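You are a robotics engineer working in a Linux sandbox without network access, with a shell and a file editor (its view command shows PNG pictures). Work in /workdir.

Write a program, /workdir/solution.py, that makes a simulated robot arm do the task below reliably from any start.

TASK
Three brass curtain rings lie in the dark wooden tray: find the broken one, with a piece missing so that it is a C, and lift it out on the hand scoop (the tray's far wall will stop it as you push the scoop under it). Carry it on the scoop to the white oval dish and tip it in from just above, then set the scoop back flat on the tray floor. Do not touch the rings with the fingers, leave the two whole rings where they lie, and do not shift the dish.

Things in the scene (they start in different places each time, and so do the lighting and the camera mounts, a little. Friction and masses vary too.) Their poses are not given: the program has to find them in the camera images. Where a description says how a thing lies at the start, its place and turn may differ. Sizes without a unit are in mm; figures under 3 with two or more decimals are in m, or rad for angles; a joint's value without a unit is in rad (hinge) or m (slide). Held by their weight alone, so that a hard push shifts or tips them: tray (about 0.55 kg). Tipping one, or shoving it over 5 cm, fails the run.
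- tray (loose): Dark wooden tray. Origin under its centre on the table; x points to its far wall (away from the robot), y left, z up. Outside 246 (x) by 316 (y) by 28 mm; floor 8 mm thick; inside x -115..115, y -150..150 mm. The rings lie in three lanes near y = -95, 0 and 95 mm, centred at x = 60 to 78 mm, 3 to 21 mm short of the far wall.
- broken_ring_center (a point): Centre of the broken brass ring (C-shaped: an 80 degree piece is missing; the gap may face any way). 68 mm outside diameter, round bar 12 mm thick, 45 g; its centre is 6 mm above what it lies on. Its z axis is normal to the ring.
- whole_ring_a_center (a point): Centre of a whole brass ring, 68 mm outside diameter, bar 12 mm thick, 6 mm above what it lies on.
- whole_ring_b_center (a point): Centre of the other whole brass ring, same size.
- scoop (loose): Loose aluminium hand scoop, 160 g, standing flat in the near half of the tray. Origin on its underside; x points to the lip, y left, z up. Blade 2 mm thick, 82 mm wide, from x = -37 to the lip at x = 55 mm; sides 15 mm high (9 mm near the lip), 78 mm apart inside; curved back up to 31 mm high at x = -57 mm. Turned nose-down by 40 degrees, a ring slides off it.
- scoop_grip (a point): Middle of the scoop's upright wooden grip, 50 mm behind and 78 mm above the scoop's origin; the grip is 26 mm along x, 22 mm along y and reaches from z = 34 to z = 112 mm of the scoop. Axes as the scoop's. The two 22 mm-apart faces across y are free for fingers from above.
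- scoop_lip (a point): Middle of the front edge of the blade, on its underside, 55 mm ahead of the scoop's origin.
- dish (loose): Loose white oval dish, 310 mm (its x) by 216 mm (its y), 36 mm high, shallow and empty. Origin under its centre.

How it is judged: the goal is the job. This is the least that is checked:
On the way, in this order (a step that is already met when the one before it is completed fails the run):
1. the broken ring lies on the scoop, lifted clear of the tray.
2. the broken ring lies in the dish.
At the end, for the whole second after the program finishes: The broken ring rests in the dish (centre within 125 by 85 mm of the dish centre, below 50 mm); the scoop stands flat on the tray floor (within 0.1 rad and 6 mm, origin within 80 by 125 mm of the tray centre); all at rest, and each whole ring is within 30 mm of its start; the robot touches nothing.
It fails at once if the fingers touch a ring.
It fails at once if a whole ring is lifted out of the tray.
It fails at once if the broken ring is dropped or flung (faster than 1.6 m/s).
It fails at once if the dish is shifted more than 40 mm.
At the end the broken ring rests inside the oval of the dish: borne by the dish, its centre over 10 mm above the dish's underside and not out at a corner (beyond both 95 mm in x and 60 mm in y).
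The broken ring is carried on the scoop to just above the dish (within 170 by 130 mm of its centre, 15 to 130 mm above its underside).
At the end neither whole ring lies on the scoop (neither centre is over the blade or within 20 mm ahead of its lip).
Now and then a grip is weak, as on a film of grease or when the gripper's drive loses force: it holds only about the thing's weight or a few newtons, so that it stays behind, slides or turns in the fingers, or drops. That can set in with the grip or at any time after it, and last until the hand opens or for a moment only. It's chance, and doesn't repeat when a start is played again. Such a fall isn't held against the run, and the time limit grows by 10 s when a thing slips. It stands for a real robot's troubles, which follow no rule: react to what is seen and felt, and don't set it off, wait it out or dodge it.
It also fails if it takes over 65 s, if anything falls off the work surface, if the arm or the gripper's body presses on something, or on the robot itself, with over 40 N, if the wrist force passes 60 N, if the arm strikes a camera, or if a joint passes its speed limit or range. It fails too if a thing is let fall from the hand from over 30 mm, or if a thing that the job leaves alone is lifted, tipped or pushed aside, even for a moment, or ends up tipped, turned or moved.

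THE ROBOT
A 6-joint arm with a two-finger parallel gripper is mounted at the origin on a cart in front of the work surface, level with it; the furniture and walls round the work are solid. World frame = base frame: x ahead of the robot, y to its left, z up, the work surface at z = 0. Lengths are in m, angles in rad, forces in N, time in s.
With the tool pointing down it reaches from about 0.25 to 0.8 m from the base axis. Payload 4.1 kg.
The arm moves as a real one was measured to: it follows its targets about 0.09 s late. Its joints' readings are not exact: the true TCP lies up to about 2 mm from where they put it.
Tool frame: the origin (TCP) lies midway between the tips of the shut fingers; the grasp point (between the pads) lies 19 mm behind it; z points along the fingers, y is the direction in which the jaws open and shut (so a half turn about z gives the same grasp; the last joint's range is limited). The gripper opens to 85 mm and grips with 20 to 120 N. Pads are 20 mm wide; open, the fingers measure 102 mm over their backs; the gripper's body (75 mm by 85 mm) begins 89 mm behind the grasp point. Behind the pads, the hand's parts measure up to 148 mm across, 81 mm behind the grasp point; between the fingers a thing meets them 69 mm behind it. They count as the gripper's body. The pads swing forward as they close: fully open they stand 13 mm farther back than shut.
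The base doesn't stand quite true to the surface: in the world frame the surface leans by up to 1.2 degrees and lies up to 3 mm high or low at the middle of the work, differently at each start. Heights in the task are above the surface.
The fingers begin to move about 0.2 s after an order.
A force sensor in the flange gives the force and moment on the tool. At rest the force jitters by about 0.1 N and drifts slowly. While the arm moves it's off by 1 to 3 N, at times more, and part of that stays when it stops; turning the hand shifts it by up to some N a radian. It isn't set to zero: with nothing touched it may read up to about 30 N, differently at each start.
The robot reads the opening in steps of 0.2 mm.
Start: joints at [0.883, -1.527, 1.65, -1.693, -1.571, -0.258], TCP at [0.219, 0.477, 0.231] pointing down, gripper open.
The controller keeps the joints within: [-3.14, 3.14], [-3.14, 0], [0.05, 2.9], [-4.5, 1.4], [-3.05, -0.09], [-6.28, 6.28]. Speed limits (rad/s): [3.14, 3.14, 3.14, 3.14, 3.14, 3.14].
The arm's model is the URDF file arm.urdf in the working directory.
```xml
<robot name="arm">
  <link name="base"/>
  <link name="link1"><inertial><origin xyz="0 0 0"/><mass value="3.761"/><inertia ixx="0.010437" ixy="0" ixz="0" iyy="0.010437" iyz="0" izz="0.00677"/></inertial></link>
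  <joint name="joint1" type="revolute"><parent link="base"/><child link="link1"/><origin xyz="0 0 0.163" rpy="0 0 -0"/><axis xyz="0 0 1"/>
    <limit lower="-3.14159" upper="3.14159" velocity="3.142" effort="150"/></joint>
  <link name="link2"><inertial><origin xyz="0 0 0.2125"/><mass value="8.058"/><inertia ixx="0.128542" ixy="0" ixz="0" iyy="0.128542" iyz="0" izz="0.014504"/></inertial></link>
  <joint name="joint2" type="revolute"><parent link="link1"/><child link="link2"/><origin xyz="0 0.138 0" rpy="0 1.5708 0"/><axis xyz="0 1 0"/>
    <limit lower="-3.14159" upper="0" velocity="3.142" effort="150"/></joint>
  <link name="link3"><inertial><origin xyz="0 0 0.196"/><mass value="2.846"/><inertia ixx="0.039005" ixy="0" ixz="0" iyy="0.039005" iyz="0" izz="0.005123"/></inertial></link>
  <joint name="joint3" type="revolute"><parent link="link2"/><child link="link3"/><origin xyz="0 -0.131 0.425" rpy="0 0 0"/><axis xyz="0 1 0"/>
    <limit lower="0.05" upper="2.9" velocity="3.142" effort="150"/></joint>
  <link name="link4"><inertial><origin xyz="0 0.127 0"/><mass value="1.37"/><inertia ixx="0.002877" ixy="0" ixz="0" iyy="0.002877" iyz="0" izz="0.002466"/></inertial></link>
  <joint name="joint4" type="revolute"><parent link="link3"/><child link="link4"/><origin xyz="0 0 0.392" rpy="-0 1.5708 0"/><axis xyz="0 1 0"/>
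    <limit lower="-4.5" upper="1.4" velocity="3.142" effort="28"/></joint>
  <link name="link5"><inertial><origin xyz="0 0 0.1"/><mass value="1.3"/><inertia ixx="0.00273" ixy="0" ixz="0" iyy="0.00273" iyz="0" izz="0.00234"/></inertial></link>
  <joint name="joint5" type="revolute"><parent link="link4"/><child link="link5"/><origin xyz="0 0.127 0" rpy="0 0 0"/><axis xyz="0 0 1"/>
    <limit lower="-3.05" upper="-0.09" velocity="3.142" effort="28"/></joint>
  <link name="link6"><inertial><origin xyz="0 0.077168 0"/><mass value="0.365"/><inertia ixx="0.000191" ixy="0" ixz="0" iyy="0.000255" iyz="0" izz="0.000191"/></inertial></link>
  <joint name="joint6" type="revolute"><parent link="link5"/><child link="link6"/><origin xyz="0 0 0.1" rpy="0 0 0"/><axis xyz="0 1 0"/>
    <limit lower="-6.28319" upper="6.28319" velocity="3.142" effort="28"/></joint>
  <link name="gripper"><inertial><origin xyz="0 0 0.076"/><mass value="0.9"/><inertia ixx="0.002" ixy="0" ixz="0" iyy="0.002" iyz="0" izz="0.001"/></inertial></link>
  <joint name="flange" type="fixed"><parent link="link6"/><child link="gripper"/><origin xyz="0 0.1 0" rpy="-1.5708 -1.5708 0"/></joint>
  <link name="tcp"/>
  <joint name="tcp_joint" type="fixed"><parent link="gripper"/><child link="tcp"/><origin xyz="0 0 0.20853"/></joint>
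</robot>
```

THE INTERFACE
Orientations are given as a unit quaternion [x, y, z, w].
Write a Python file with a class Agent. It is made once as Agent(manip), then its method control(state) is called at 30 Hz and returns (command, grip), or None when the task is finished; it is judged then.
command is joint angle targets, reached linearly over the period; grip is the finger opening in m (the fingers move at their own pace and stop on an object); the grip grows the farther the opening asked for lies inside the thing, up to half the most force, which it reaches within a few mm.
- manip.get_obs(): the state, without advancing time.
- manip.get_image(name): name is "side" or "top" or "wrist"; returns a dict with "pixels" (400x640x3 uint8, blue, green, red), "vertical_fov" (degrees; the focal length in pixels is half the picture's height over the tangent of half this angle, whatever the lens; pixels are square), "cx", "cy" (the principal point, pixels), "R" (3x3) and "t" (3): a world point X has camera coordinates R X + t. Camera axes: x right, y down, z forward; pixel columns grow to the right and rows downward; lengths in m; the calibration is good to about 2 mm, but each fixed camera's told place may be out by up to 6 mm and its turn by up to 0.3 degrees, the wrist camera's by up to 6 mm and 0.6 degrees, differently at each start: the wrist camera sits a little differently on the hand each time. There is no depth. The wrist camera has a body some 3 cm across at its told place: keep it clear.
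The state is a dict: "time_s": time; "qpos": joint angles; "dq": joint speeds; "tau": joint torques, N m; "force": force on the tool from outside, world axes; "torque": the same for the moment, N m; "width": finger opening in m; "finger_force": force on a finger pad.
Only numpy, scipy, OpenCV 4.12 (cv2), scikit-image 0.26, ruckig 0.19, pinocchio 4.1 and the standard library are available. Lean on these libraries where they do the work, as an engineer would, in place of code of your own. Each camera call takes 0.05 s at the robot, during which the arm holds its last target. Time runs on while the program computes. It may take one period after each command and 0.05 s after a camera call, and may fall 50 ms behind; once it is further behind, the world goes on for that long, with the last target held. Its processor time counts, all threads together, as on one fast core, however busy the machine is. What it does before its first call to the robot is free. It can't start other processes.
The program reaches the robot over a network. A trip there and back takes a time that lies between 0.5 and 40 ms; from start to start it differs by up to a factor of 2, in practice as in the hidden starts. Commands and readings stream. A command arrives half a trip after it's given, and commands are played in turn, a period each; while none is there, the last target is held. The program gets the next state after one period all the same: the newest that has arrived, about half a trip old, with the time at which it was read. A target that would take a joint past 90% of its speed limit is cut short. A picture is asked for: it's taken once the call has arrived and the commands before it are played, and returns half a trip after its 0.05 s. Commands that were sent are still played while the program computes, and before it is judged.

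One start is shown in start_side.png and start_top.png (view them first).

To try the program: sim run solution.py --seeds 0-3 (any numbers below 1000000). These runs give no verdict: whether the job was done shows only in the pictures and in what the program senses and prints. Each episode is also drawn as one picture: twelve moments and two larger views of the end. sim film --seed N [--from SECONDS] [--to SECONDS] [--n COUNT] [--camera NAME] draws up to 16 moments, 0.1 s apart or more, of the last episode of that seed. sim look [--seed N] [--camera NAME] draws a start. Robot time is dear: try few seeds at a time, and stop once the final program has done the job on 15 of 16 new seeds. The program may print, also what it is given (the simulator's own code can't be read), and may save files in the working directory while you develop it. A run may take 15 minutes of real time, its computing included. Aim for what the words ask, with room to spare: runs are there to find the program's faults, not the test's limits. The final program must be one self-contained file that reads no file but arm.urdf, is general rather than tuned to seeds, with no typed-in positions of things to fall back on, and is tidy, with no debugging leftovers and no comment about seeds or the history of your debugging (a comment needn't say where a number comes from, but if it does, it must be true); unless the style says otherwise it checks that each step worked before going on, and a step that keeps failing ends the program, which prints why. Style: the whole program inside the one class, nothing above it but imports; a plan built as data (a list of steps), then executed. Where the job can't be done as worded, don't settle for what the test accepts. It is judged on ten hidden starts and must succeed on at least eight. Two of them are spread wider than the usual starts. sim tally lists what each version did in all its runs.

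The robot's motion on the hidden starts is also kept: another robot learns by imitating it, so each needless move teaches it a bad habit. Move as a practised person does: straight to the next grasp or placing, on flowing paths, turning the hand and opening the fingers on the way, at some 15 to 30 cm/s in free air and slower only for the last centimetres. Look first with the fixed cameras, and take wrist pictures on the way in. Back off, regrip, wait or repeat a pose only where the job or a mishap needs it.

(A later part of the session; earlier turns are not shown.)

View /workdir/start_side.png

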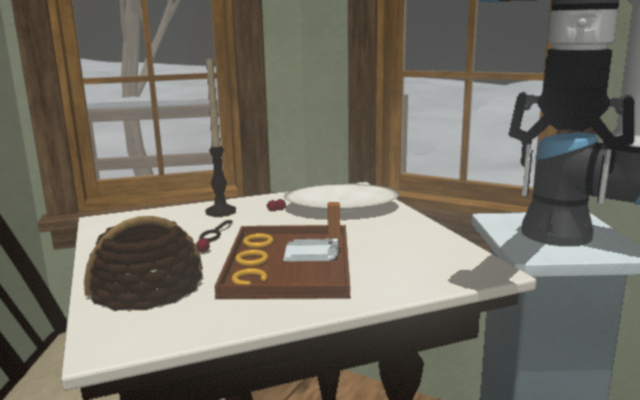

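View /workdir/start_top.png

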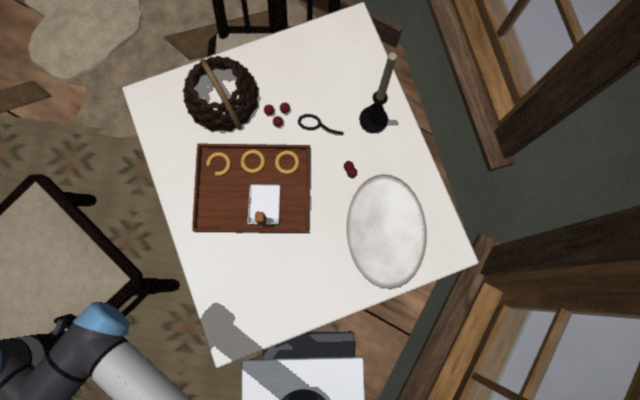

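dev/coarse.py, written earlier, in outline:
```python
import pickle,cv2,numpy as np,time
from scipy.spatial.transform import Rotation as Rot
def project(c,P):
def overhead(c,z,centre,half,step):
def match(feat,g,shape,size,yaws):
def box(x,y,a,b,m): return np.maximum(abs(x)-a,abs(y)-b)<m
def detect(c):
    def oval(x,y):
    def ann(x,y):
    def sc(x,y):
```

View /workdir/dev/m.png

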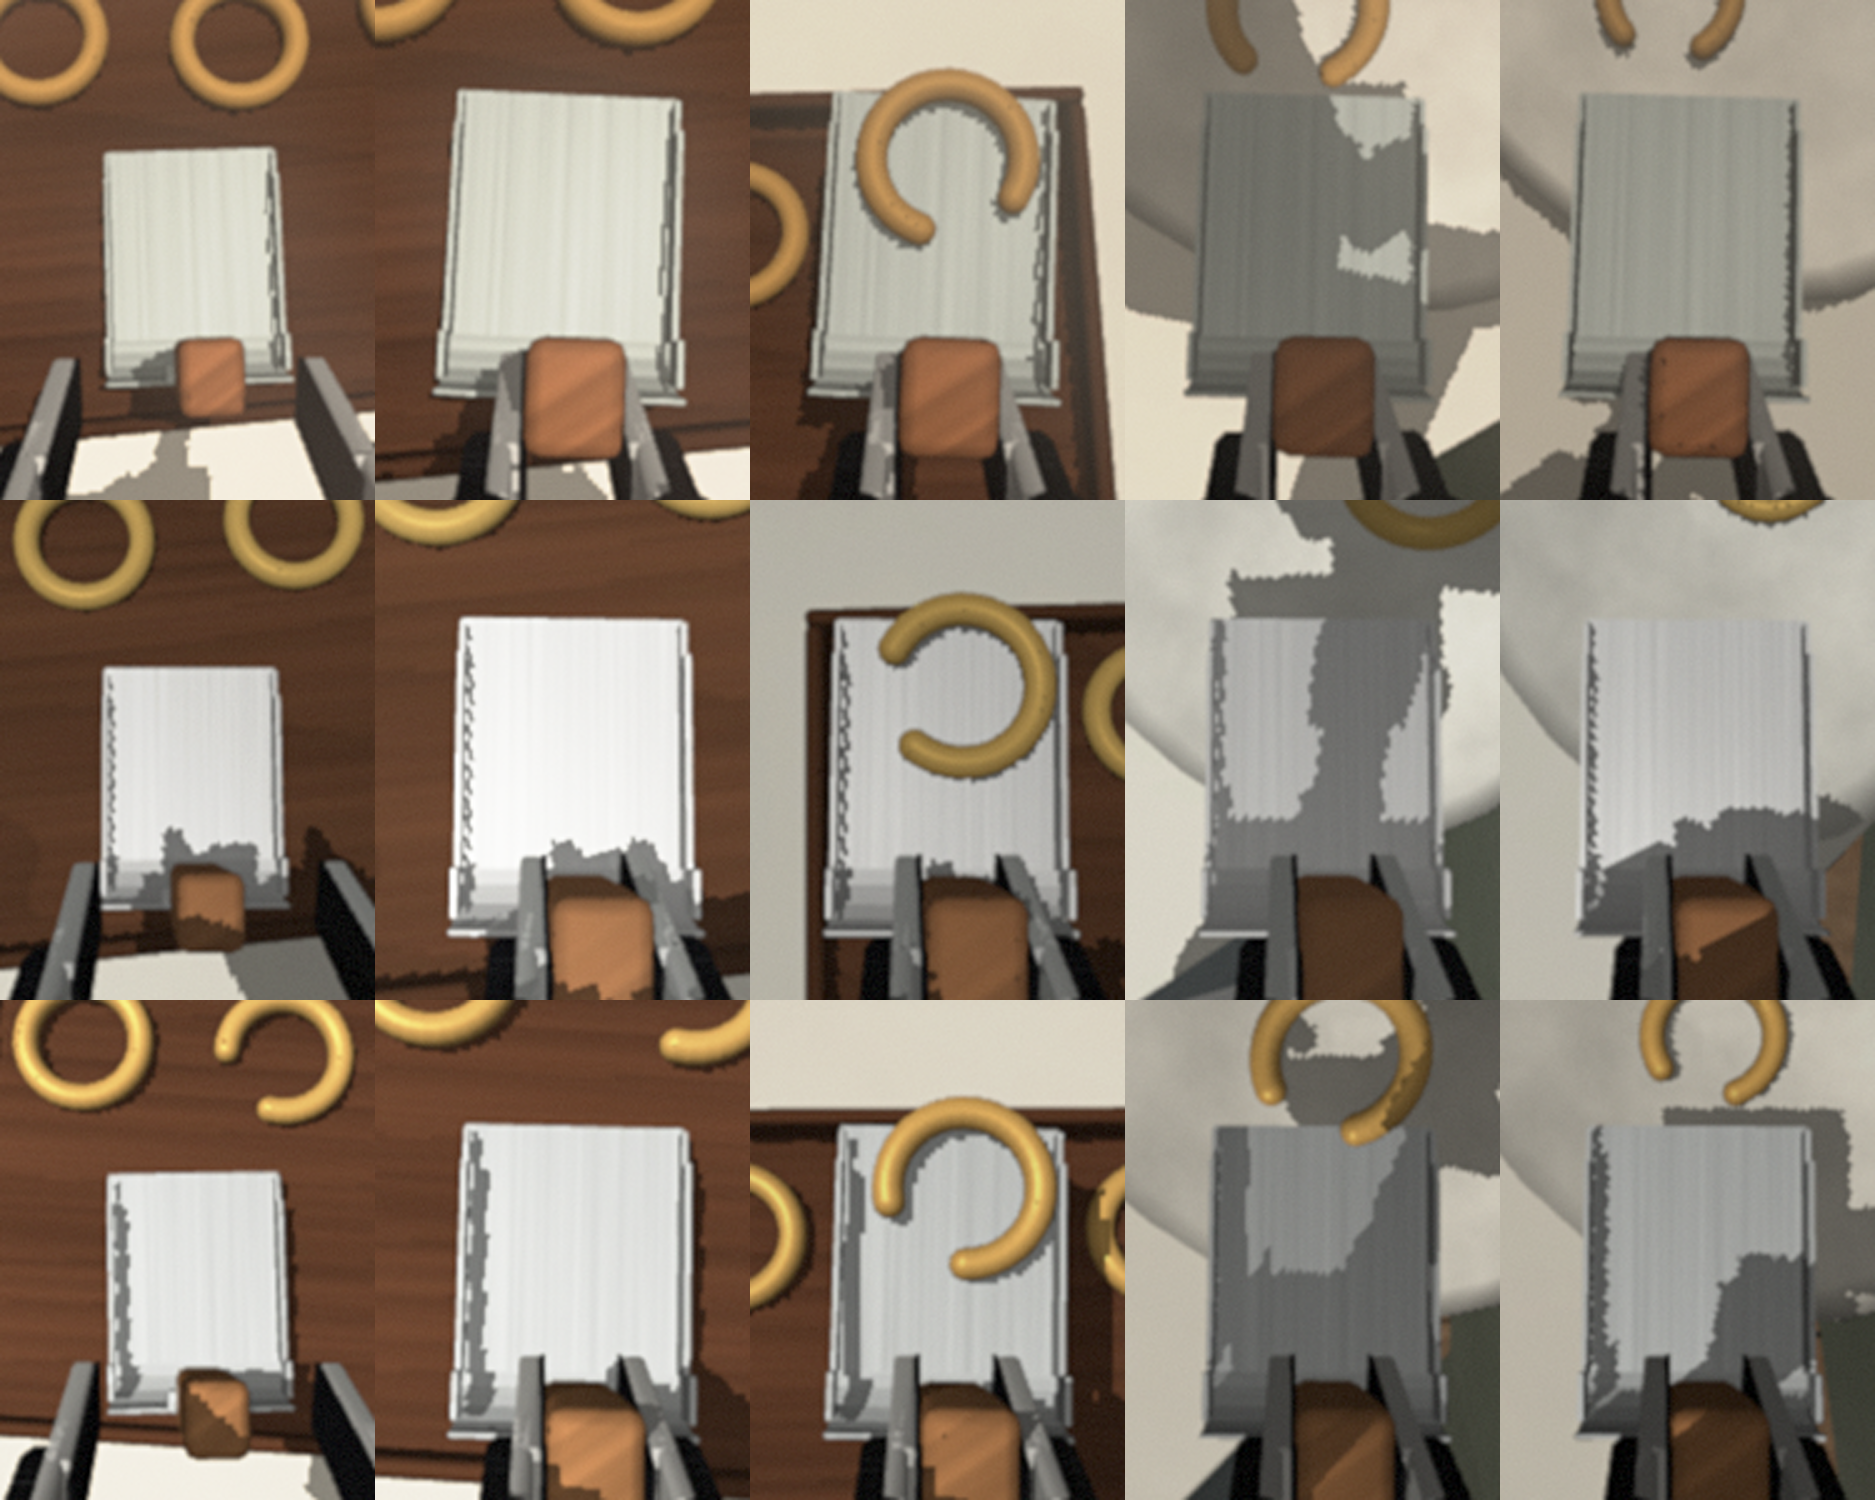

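```bash
cd /workdir; cat > dev/fit.py <<'E'
import pickle,glob,time,itertools,cv2,numpy as np,pinocchio as pin
from coarse import detect
np.set_printoptions(precision=2,suppress=True,linewidth=200)
def se3(p): return pin.SE3(pin.rpy.rpyToMatrix(p[5],p[4],p[3]),np.array(p[:3],float))
def vec(T): return np.r_[T.translation,pin.rpy.matrixToRpy(T.rotation)[::-1]]
NAMES=['top','side','wrist','tray','scoop','ring0','ring1','ring2']
class F:
    def __init__(s):
        s.x=np.zeros((8,6));s.P=np.eye(48);s.held=False;s.dbg=[]
    def put(s,n,v,sig):
        i=NAMES.index(n);s.x[i]=v;b=slice(6*i,6*i+6);s.P[b]=0;s.P[:,b]=0;s.P[b,b]=np.diag(np.square(sig))
    def view(s,x,c,body):
        cam=pin.SE3(c['R'],c['t']);T=se3(x[NAMES.index(body)])
        if body!='tray':T=(c['hand'] if body=='scoop' and s.held else se3(x[3]))*T
        return se3(x[NAMES.index(c['name'])])*cam*T
    def proj(s,c,T,p):
        f=200/np.tan(np.radians(c['vertical_fov'])/2);P=p@T.rotation.T+T.translation
        return f*P[:,:2]/P[:,2:]+[c['cx'],c['cy']],f/P[:,2]
    def outline(s,c,body):
        T=s.view(s.x,c,body);E=[]
        def line(a,b,pol,n,lo=.12):
            u=np.linspace(lo,1-lo,n)[:,None];a=np.array(a);b=np.array(b)
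            E.append(np.c_[a+u*(b-a),np.tile((b-a)/np.linalg.norm(b-a),(n,1)),np.zeros(n),np.full(n,pol)])
        def box(xs,ys,zs,n,lo):
            V=np.array(list(itertools.product(xs,ys,zs)));uv=s.proj(c,T,V)[0]
            h=cv2.convexHull(uv.astype('f4'),returnPoints=False)[:,0]
            for a,b in zip(h,np.roll(h,-1)):
                if np.linalg.norm(uv[a]-uv[b])>(40 if body=='tray' else 12): line(V[a],V[b],1,n,lo)
        if body=='tray': box((-.123,.123),(-.158,.158),(0,.028),14,.08)
        elif body=='scoop':
            box((-.118,-.092),(-.011,.011),(.034,.112),6,.25)
            if c['name']!='side':
                eye=T.inverse().translation
                z=.002 if eye[0]<0 else 0
                line((0,.036,z),(0,-.036,z),-1,14,.03)
                z=.015 if eye[1]>-.041 else 0;line((-.02,-.041,z),(-.085,-.041,z),-1,10,0)
                z=.015 if eye[1]<.041 else 0;line((-.085,.041,z),(-.02,.041,z),-1,10,0)
        else:
            a=np.linspace(1,2*np.pi-1,16) if body=='ring0' else np.linspace(0,2*np.pi,16,endpoint=False)
            for pol in(-1,1):E.append(np.c_[.028*np.cos(a),.028*np.sin(a),0*a,np.sin(a),-np.cos(a),0*a,0*a-pol*.006,0*a+pol])
        return np.vstack(E)
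    def edges(s,c,body,reach):
        E=s.outline(c,body);T=s.view(s.x,c,body);uv,sc=s.proj(c,T,E[:,:3]);t=s.proj(c,T,E[:,:3]+1e-3*E[:,3:6])[0]-uv
        n=t[:,::-1]*[1,-1]/np.linalg.norm(t,axis=1,keepdims=True)
        d=np.arange(-reach-2,reach+2.1,.5);e=uv+n*(E[:,6]*sc)[:,None]
        pr=cv2.remap(c['f'],(e[:,None]+d[:,None]*n[:,None]).astype('f4'),None,cv2.INTER_LINEAR,borderMode=cv2.BORDER_REPLICATE)
        red=np.log((pr[...,2]+8)/(pr[...,1]+8))
        step=(red[:,:-8]-red[:,8:])*E[:,7:]
        g=np.linalg.norm(pr[:,2:-6]+pr[:,3:-5]-pr[:,5:-3]-pr[:,6:-2],axis=2)
        g=g/np.sqrt(pr[:,4:-4].sum(2)+1) if 0 else g
        score=g*np.clip(step/.15,0,1)**2
        k=score.argmax(1);i=np.arange(len(k));ok=(k>0)&(k<score.shape[1]-1)&(step[i,k]>.08)&(g[i,k]>25)&(e>3).all(1)&(e<[636,396]).all(1)
        k=np.clip(k,1,score.shape[1]-2);a,b,cc=score[i,k-1],score[i,k],score[i,k+1]
        off=d[4:-4][k]+.25*(a-cc)/np.minimum(a-2*b+cc,-1e-6)
        s.dbg.append((e,e+n*off[:,None],ok))
        return E[ok,:3],n[ok],off[ok],len(E)
    def fuse(s,c,bodies,reaches):
        c['f']=cv2.GaussianBlur(c['pixels'],(3,3),0).astype('f4');x0=s.x.copy();I=np.linalg.inv(s.P)
        for reach in reaches:
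            Js=[];rs=[];s.dbg=[];info={}
            for b in bodies:
                p,n,off,N=s.edges(c,b,reach);base=s.proj(c,s.view(s.x,c,b),p)[0];J=np.zeros((len(p),48))
                for i in {NAMES.index(c['name']),3,NAMES.index(b)}:
                    for j in range(6):
                        x=s.x.copy();x[i,j]+=1e-5;J[:,6*i+j]=((s.proj(c,s.view(x,c,b),p)[0]-base)*n).sum(1)/1e-5
                Js.append(J);rs.append(off);info[b]='%d/%d %.2f'%((abs(off)<1.5).sum(),N,np.median(off) if len(off) else 0)
            J=np.vstack(Js);r=np.concatenate(rs);dx=np.zeros(48)
            for sc in(reach,reach/2,1,.7,.7):
                w=1/(1+((r-J@dx)/sc)**2)/1.0**2;A=I+(J.T*w)@J
                dx=np.linalg.solve(A,(J.T*w)@r+I@(x0-s.x).ravel())
            s.x+=dx.reshape(8,6)
        s.P=np.linalg.inv(A);return info
if __name__=='__main__':
  m=pin.buildModelFromUrdf('arm.urdf');dd=m.createData()
  l=np.radians(20);R=np.array([[np.cos(l),0,np.sin(l)],[0,-1,0],[np.sin(l),0,-np.cos(l)]]);H=pin.SE3(R,np.array([-.105,0,.078])+.019*R[:,2])
  U=np.array([1e3]*3+[57.3]*3);ims=[]
  import sys
  for f in sorted(glob.glob('dev/e_*.pkl')):
    log,pics=pickle.load(open(f,'rb'));print(f)
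    pin.framesForwardKinematics(m,dd,log[0]['qpos']);mount=pin.SE3(pics[2]['R'],pics[2]['t'])*dd.oMf[m.getFrameId('tcp')]*H.inverse()
    _,tray,_,dish,rings,_,sc=detect(pics[0]);s=F()
    s.put('top',0,[.003]*3+[.003]*3);s.put('side',0,[.003]*6);s.put('wrist',0,[.003]*3+[.006]*3)
    s.put('tray',[*tray[:2],0,tray[2],0,0],[.02,.02,.002,.1,.012,.012]);Ti=se3(s.x[3]).inverse()
    v=vec(Ti*se3([sc[0]+.055*np.cos(sc[2]),sc[1]+.055*np.sin(sc[2]),.008,sc[2],0,0]));s.put('scoop',v,[.01,.01,1e-4,.1,1e-4,1e-4])
    for i,r in enumerate(rings):s.put('ring%d'%i,vec(Ti*se3([*r[2][:2],.014,r[2][2],0,0])),[.01,.01]+[1e-4]*4)
    for k in eval(sys.argv[1]):
        c=pics[k];c['hand']=pin.SE3(c['R'],c['t']).inverse()*mount;t=time.time()
        if c['name']=='wrist':s.P[12:18,12:18]+=np.diag(np.square([.0003]*3+[.0007]*3))
        if k==7:
            print('  in hand before',vec(pics[6]['hand'].inverse()*se3(s.x[3])*se3(s.x[4]))*U if 'hand' in pics[6] else '')
            s.put('scoop',vec(c['hand'].inverse()*se3(s.x[3])*se3(s.x[4]))*[1,0,1,0,1,0],[.003,.0003,.001,.01,.01,.01]);s.held=True
        info=s.fuse(c,NAMES[3:5] if c['name']=='side' else NAMES[3:],(8,4,2.5) if c['name']!='top' else (4,3,2))
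        print(k,c['name'],'%dms'%((time.time()-t)*1e3),'tray',s.x[3]*U,'wrist',s.x[2]*U,'scoop',s.x[4]*U,'ring',s.x[5,:2]*1e3);print('      ',info)
        im=cv2.resize(c['pixels'],None,fx=2,fy=2)
        for e,h,ok in s.dbg:
            for a,b,o in zip(e,h,ok):
                cv2.circle(im,(a*2+.5).round().astype(int).tolist(),1,(0,255,0) if o else (0,0,255),-1)
        cx,cy=np.clip(s.dbg[0][0].mean(0)*2,[300,230],[1280-300,800-230]).astype(int);ims.append(im[cy-230:cy+230,cx-300:cx+300])
    print('top',s.x[0]*U,'side',s.x[1]*U, 'sd wrist',np.sqrt(np.diag(s.P))[12:18]*U,'sd tray',np.sqrt(np.diag(s.P))[18:24]*U)
  n=len(ims)//3
  cv2.imwrite('dev/m.png',np.hstack([np.vstack(ims[i*n:i*n+n][:5]) for i in range(3)]))
E
python dev/fit.py "[0,1,2,3,4,5,6,7,10,11]"; echo; python dev/fit.py "[0,1,2,5,7]" | grep -v '{'
```

View /workdir/dev/m.png

```text
dev/e_0.490.pkl
0 top 28ms tray [490.84 145.31  -1.11   9.47   0.05  -0.14] wrist [0. 0. 0. 0. 0. 0.] scoop [11.66 30.44  8.   -3.62 -0.    0.  ] ring [ 77.09 -95.23]
       {'tray': '56/56 -0.12', 'scoop': '34/34 -0.05', 'ring0': '32/32 -0.10', 'ring1': '32/32 -0.10', 'ring2': '32/32 -0.06'}
1 side 13ms tray [492.62 137.77  -1.39   9.48   0.74   0.26] wrist [0. 0. 0. 0. 0. 0.] scoop [11.89 30.73  8.01 -3.18  0.    0.  ] ring [ 77.36 -95.  ]
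       {'tray': '52/56 -0.16', 'scoop': '14/24 -0.32'}
2 wrist 30ms tray [493.84 137.61  -1.27   9.53   0.93   0.19] wrist [ 0.9  -0.57 -0.4  -0.26 -0.04 -0.15] scoop [11.45 29.41  8.02 -3.25  0.   -0.  ] ring [ 76.99 -95.85]
       {'tray': '28/56 -0.09', 'scoop': '35/64 -0.04', 'ring0': '2/32 -1.41', 'ring1': '7/32 -0.77', 'ring2': '1/32 0.58'}
3 wrist 27ms tray [495.03 138.86  -1.03   9.67   0.65   0.24] wrist [-0.82  1.84 -0.68 -0.47 -0.05 -0.11] scoop [11.16 29.22  8.03 -2.84  0.   -0.  ] ring [ 76.87 -96.83]
       {'tray': '44/56 -0.08', 'scoop': '44/70 0.18', 'ring0': '3/32 -1.47', 'ring1': '2/32 0.54', 'ring2': '1/32 -0.23'}
4 wrist 27ms tray [496.16 138.88  -1.     9.73   0.67   0.19] wrist [-1.76  2.54 -0.47 -0.51 -0.05 -0.09] scoop [10.94 28.56  8.02 -3.12 -0.   -0.  ] ring [ 76.67 -97.14]
       {'tray': '56/56 -0.05', 'scoop': '55/70 -0.06', 'ring0': '0/32 0.00', 'ring1': '1/32 0.38', 'ring2': '0/32 0.00'}
5 wrist 27ms tray [496.26 138.21  -1.14   9.73   0.78   0.19] wrist [-3.41  2.8   0.86 -0.5   0.17  0.03] scoop [10.78 28.6   8.05 -3.19 -0.   -0.  ] ring [ 76.62 -97.02]
       {'tray': '53/56 -0.07', 'scoop': '39/58 0.11', 'ring0': '0/32 0.00', 'ring1': '0/32 0.00', 'ring2': '0/32 0.00'}
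6 wrist 23ms tray [496.71 137.73  -1.31   9.69   0.82   0.11] wrist [-4.23  3.4   0.77 -0.55  0.25  0.12] scoop [10.57 28.53  8.08 -3.44 -0.   -0.  ] ring [ 77.42 -97.02]
       {'tray': '44/56 -0.31', 'scoop': '51/70 0.08', 'ring0': '13/32 0.02', 'ring1': '12/32 0.18', 'ring2': '9/32 -0.42'}
  in hand before [ 5.07 -7.13 -1.29  1.25  0.82  0.06]
7 wrist 25ms tray [496.34 140.19  -1.94   9.96   0.88   0.14] wrist [-2.04  2.99  0.31 -0.28  0.29  0.17] scoop [ 5.76 -0.14 -1.15 -0.68  0.54 -0.3 ] ring [ 77.48 -97.02]
       {'tray': '46/56 -0.12', 'scoop': '50/58 0.16', 'ring0': '15/32 0.08', 'ring1': '12/32 0.15', 'ring2': '8/32 -0.24'}
10 wrist 26ms tray [496.07 140.07  -1.04   9.76   0.86   0.16] wrist [-1.65  2.85  0.94 -0.53  0.21  0.04] scoop [ 5.9  -0.3  -0.64 -0.99  0.52 -0.28] ring [ 77.54 -96.93]
       {'tray': '52/56 -0.02', 'scoop': '42/58 0.29', 'ring0': '0/32 0.00', 'ring1': '19/32 0.84', 'ring2': '18/32 -0.36'}
11 wrist 25ms tray [495.9  140.29  -1.     9.72   0.87   0.18] wrist [-1.39  2.52  1.   -0.58  0.2  -0.  ] scoop [ 5.76 -0.37 -0.32 -1.3   0.68 -0.21] ring [ 77.58 -96.88]
       {'tray': '51/56 -0.06', 'scoop': '47/58 0.15', 'ring0': '0/32 0.00', 'ring1': '20/32 0.34', 'ring2': '19/32 -0.29'}
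top [-2.55  2.07  3.6   0.17 -0.1  -0.17] side [ 0.29 -0.85  5.51  0.01  0.06  0.01] sd wrist [0.63 1.06 0.92 0.09 0.1  0.14] sd tray [0.81 0.44 0.89 0.09 0.14 0.11]
dev/e_0.538.pkl
0 top 24ms tray [538.06 105.82   0.65 -11.35   0.06   0.18] wrist [0. 0. 0. 0. 0. 0.] scoop [  9.72 -38.47   8.    -5.19   0.    -0.  ] ring [ 70.9  101.77]
       {'tray': '56/56 0.00', 'scoop': '34/34 0.06', 'ring0': '32/32 0.04', 'ring1': '32/32 -0.02', 'ring2': '32/32 -0.06'}
1 side 11ms tray [535.43 103.16  -0.38 -11.12   0.57   0.96] wrist [0. 0. 0. 0. 0. 0.] scoop [  9.2  -37.68   8.01  -4.55   0.     0.  ] ring [ 70.84 101.63]
       {'tray': '54/56 -0.18', 'scoop': '15/24 -0.03'}
2 wrist 23ms tray [536.38 104.89   0.22 -11.12   0.76   0.86] wrist [ 0.13 -1.38 -1.5  -0.41  0.03 -0.27] scoop [  9.28 -39.32   8.03  -5.18   0.     0.  ] ring [ 70.38 101.15]
       {'tray': '20/56 0.10', 'scoop': '27/64 0.05', 'ring0': '6/32 0.60', 'ring1': '7/32 0.22', 'ring2': '6/32 0.40'}
3 wrist 23ms tray [535.22 106.42   0.07 -11.11   0.72   1.  ] wrist [ 1.74  0.8  -1.86 -0.54 -0.02 -0.17] scoop [  9.74 -40.59   8.03  -5.01   0.     0.  ] ring [70.28 99.66]
       {'tray': '35/56 0.08', 'scoop': '40/70 -0.05', 'ring0': '21/32 -0.07', 'ring1': '7/32 -0.00', 'ring2': '22/32 -0.13'}
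4 wrist 25ms tray [536.07 106.87   0.21 -11.05   0.55   1.01] wrist [ 3.25  2.55 -3.39 -0.7  -0.3  -0.16] scoop [  9.7  -41.23   8.03  -5.18   0.    -0.  ] ring [70.51 99.37]
       {'tray': '46/56 0.02', 'scoop': '43/70 -0.10', 'ring0': '32/32 -0.03', 'ring1': '28/32 0.11', 'ring2': '30/32 0.16'}
5 wrist 25ms tray [537.01 107.12   0.1  -11.07   0.49   0.79] wrist [ 3.28  4.4  -2.89 -0.7  -0.29 -0.03] scoop [  9.52 -41.44   8.06  -5.33   0.    -0.  ] ring [70.81 99.42]
       {'tray': '53/56 -0.22', 'scoop': '48/64 0.15', 'ring0': '32/32 0.04', 'ring1': '32/32 0.14', 'ring2': '32/32 0.12'}
6 wrist 28ms tray [537.48 107.08   0.16 -11.1    0.39   0.67] wrist [ 3.45  5.18 -2.79 -0.73 -0.3   0.05] scoop [  9.43 -41.56   8.09  -5.32   0.    -0.  ] ring [70.86 99.42]
       {'tray': '50/56 -0.15', 'scoop': '47/70 0.73', 'ring0': '30/32 0.06', 'ring1': '28/32 0.01', 'ring2': '29/32 0.12'}
  in hand before [-2.09 -2.11 -0.27 -0.42  0.44  0.63]
7 wrist 27ms tray [537.64 107.5   -1.58 -11.02   0.36   0.68] wrist [ 3.69  5.16 -4.43 -0.66 -0.27  0.07] scoop [-2.63 -0.04  0.36 -0.46  0.83 -0.21] ring [70.88 99.46]
       {'tray': '50/56 -0.08', 'scoop': '65/70 0.04', 'ring0': '30/32 0.03', 'ring1': '28/32 0.08', 'ring2': '30/32 0.09'}
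10 wrist 35ms tray [537.95 107.37  -2.13 -11.04   0.33   0.65] wrist [ 3.97  5.91 -5.25 -0.66 -0.29  0.07] scoop [-2.5  -0.08  0.63 -0.59  0.85 -0.1 ] ring [70.86 99.27]
       {'tray': '52/56 -0.08', 'scoop': '65/70 0.17', 'ring0': '32/32 0.33', 'ring1': '22/32 -0.11', 'ring2': '29/32 0.05'}
11 wrist 37ms tray [538.   107.36  -2.34 -11.02   0.33   0.63] wrist [ 4.08  5.96 -5.46 -0.62 -0.32  0.09] scoop [-2.38 -0.07  0.79 -0.61  0.84 -0.06] ring [70.85 99.14]
       {'tray': '52/56 -0.06', 'scoop': '60/70 0.17', 'ring0': '32/32 0.23', 'ring1': '20/32 -0.11', 'ring2': '28/32 0.04'}
top [-0.66 -0.59 -1.7   0.07 -0.02  0.04] side [ 1.88 -1.73  5.84 -0.02  0.12 -0.22] sd wrist [0.55 0.88 0.9  0.08 0.09 0.13] sd tray [0.7  0.4  0.88 0.09 0.12 0.11]
dev/e_0.586.pkl
0 top 24ms tray [586.75 133.92   0.09   3.16   0.02   0.07] wrist [0. 0. 0. 0. 0. 0.] scoop [ 8.8  43.13  8.    4.55  0.   -0.  ] ring [69.12  2.18]
       {'tray': '56/56 0.01', 'scoop': '34/34 0.21', 'ring0': '32/32 -0.08', 'ring1': '32/32 -0.00', 'ring2': '32/32 -0.04'}
1 side 10ms tray [587.86 130.99  -1.21   3.21  -0.24   1.06] wrist [0. 0. 0. 0. 0. 0.] scoop [ 8.41 43.54  8.01  4.72  0.    0.  ] ring [69.05  2.37]
       {'tray': '53/56 -0.14', 'scoop': '13/24 -0.01'}
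2 wrist 21ms tray [586.23 130.69  -0.41   3.2   -0.16   1.  ] wrist [-1.2   1.12 -2.14 -0.03  0.08 -0.27] scoop [ 8.05 42.76  8.02  5.06  0.   -0.  ] ring [68.91  2.05]
       {'tray': '20/56 0.15', 'scoop': '33/64 0.02', 'ring0': '0/32 0.00', 'ring1': '0/32 0.00', 'ring2': '0/32 0.00'}
3 wrist 29ms tray [582.06 130.35  -1.17   3.11  -0.22   1.01] wrist [ 2.98  1.7  -1.16 -0.17  0.16 -0.18] scoop [ 8.23 42.23  8.03  5.38  0.   -0.  ] ring [68.22  1.13]
       {'tray': '37/56 -0.04', 'scoop': '40/70 0.11', 'ring0': '25/32 -0.10', 'ring1': '2/32 0.58', 'ring2': '24/32 -0.16'}
4 wrist 28ms tray [584.2  131.7   -1.35   3.2   -0.53   1.05] wrist [ 3.39  4.15 -1.18 -0.18 -0.01 -0.11] scoop [ 8.29 41.27  8.04  5.19 -0.   -0.  ] ring [68.55  0.37]
       {'tray': '55/56 -0.08', 'scoop': '48/70 0.04', 'ring0': '30/32 -0.08', 'ring1': '27/32 -0.00', 'ring2': '32/32 -0.07'}
5 wrist 28ms tray [585.15 132.12  -1.75   3.28  -0.41   1.  ] wrist [ 2.35  5.87 -0.53 -0.13  0.07  0.02] scoop [ 8.26 41.02  8.05  4.9   0.   -0.  ] ring [68.68  0.27]
       {'tray': '52/56 -0.22', 'scoop': '49/70 0.08', 'ring0': '32/32 0.07', 'ring1': '32/32 0.06', 'ring2': '32/32 -0.01'}
6 wrist 27ms tray [585.24 131.9   -1.79   3.3   -0.32   0.95] wrist [ 1.23  6.47 -0.32 -0.15  0.18  0.12] scoop [ 8.14 40.87  8.08  4.67  0.   -0.  ] ring [68.64  0.24]
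       {'tray': '52/56 -0.15', 'scoop': '39/70 0.24', 'ring0': '32/32 0.14', 'ring1': '27/32 0.09', 'ring2': '32/32 0.06'}
  in hand before [-3.47 -2.77 -0.95  0.97 -0.4   0.92]
7 wrist 24ms tray [585.17 132.84  -3.34   3.44  -0.35   0.95] wrist [ 1.93  5.98 -1.77 -0.03  0.21  0.08] scoop [-3.68 -0.05 -0.43 -0.81  0.47  0.04] ring [68.61  0.22]
       {'tray': '52/56 -0.06', 'scoop': '58/70 0.17', 'ring0': '32/32 0.09', 'ring1': '27/32 0.12', 'ring2': '32/32 0.15'}
10 wrist 27ms tray [584.98 133.02  -3.49   3.45  -0.36   0.95] wrist [ 1.9   6.11 -1.51 -0.02  0.27  0.08] scoop [-3.93 -0.05 -0.01 -0.96  0.71  0.06] ring [68.61  0.19]
       {'tray': '51/56 -0.13', 'scoop': '60/70 0.09', 'ring0': '32/32 0.21', 'ring1': '30/32 0.19', 'ring2': '32/32 0.05'}
11 wrist 26ms tray [584.93 133.07  -3.9    3.47  -0.34   0.95] wrist [ 1.68  6.35 -1.85 -0.02  0.3   0.11] scoop [-4.02 -0.05  0.2  -0.98  0.73  0.11] ring [68.6   0.15]
       {'tray': '50/56 -0.13', 'scoop': '61/70 0.29', 'ring0': '32/32 0.19', 'ring1': '30/32 0.16', 'ring2': '32/32 0.02'}
top [-1.16 -0.86 -1.62  0.08 -0.08  0.07] side [-2.12  0.3   4.03  0.07 -0.06 -0.19] sd wrist [0.65 1.1  0.87 0.11 0.11 0.15] sd tray [0.87 0.38 0.85 0.11 0.15 0.11]

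dev/e_0.490.pkl
0 top 28ms tray [490.84 145.31  -1.11   9.47   0.05  -0.14] wrist [0. 0. 0. 0. 0. 0.] scoop [11.66 30.44  8.   -3.62 -0.    0.  ] ring [ 77.09 -95.23]
1 side 13ms tray [492.62 137.77  -1.39   9.48   0.74   0.26] wrist [0. 0. 0. 0. 0. 0.] scoop [11.89 30.73  8.01 -3.18  0.    0.  ] ring [ 77.36 -95.  ]
2 wrist 27ms tray [493.84 137.61  -1.27   9.53   0.93   0.19] wrist [ 0.9  -0.57 -0.4  -0.26 -0.04 -0.15] scoop [11.45 29.41  8.02 -3.25  0.   -0.  ] ring [ 76.99 -95.85]
5 wrist 26ms tray [497.09 138.35  -1.14   9.75   0.72   0.11] wrist [-2.56  2.66  0.85 -0.44  0.08 -0.09] scoop [10.68 29.33  8.04 -3.79  0.   -0.  ] ring [ 76.24 -95.85]
  in hand before 
7 wrist 27ms tray [496.88 140.24  -2.07  10.01   0.8    0.11] wrist [-0.8   2.18 -0.28 -0.18  0.08 -0.08] scoop [ 6.06 -0.12 -0.95 -0.89  0.42 -0.45] ring [ 76.74 -96.29]
top [-2.19  2.35  2.36  0.18 -0.1  -0.2 ] side [ 0.17 -1.74  5.68 -0.01  0.1   0.02] sd wrist [0.87 1.19 1.05 0.12 0.14 0.15] sd tray [0.85 0.55 1.01 0.13 0.16 0.13]
dev/e_0.538.pkl
0 top 24ms tray [538.06 105.82   0.65 -11.35   0.06   0.18] wrist [0. 0. 0. 0. 0. 0.] scoop [  9.72 -38.47   8.    -5.19   0.    -0.  ] ring [ 70.9  101.77]
1 side 11ms tray [535.43 103.16  -0.38 -11.12   0.57   0.96] wrist [0. 0. 0. 0. 0. 0.] scoop [  9.2  -37.68   8.01  -4.55   0.     0.  ] ring [ 70.84 101.63]
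2 wrist 23ms tray [536.38 104.89   0.22 -11.12   0.76   0.86] wrist [ 0.13 -1.38 -1.5  -0.41  0.03 -0.27] scoop [  9.28 -39.32   8.03  -5.18   0.     0.  ] ring [ 70.38 101.15]
5 wrist 28ms tray [535.99 106.82   0.19 -11.05   0.41   0.85] wrist [ 1.72  4.01 -2.77 -0.64 -0.09  0.06] scoop [  9.15 -40.24   8.05  -5.04  -0.    -0.  ] ring [ 70.78 100.03]
  in hand before 
7 wrist 23ms tray [536.56 107.62  -1.65 -10.89   0.31   0.86] wrist [ 2.81  4.09 -4.45 -0.51 -0.13  0.05] scoop [-3.63 -0.07  0.27 -0.3   0.85 -0.09] ring [70.9  99.88]
top [-0.36 -0.95 -1.02  0.13 -0.    0.06] side [ 0.9  -0.41  5.   -0.05  0.09 -0.18] sd wrist [0.78 1.05 0.98 0.11 0.12 0.14] sd tray [0.79 0.54 0.97 0.12 0.16 0.14]
dev/e_0.586.pkl
0 top 26ms tray [586.75 133.92   0.09   3.16   0.02   0.07] wrist [0. 0. 0. 0. 0. 0.] scoop [ 8.8  43.13  8.    4.55  0.   -0.  ] ring [69.12  2.18]
1 side 12ms tray [587.86 130.99  -1.21   3.21  -0.24   1.06] wrist [0. 0. 0. 0. 0. 0.] scoop [ 8.41 43.54  8.01  4.72  0.    0.  ] ring [69.05  2.37]
2 wrist 23ms tray [586.23 130.69  -0.41   3.2   -0.16   1.  ] wrist [-1.2   1.12 -2.14 -0.03  0.08 -0.27] scoop [ 8.05 42.76  8.02  5.06  0.   -0.  ] ring [68.91  2.05]
5 wrist 25ms tray [583.96 131.99  -1.67   3.28  -0.46   1.07] wrist [ 0.99  3.24 -0.02 -0.16  0.31 -0.2 ] scoop [ 7.93 41.91  8.03  4.94  0.   -0.  ] ring [68.85  0.34]
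  in hand before 
7 wrist 27ms tray [583.87 132.65  -2.94   3.42  -0.46   1.03] wrist [ 1.13  3.49 -1.14 -0.02  0.37 -0.14] scoop [-5.07 -0.04 -0.37 -0.63  0.04 -0.19] ring [68.7   0.18]
top [-1.24 -1.2  -0.67  0.04 -0.08  0.1 ] side [-2.65  1.29  3.63  0.02 -0.1  -0.19] sd wrist [0.82 1.27 1.   0.11 0.14 0.17] sd tray [0.93 0.49 0.97 0.12 0.18 0.14]
```

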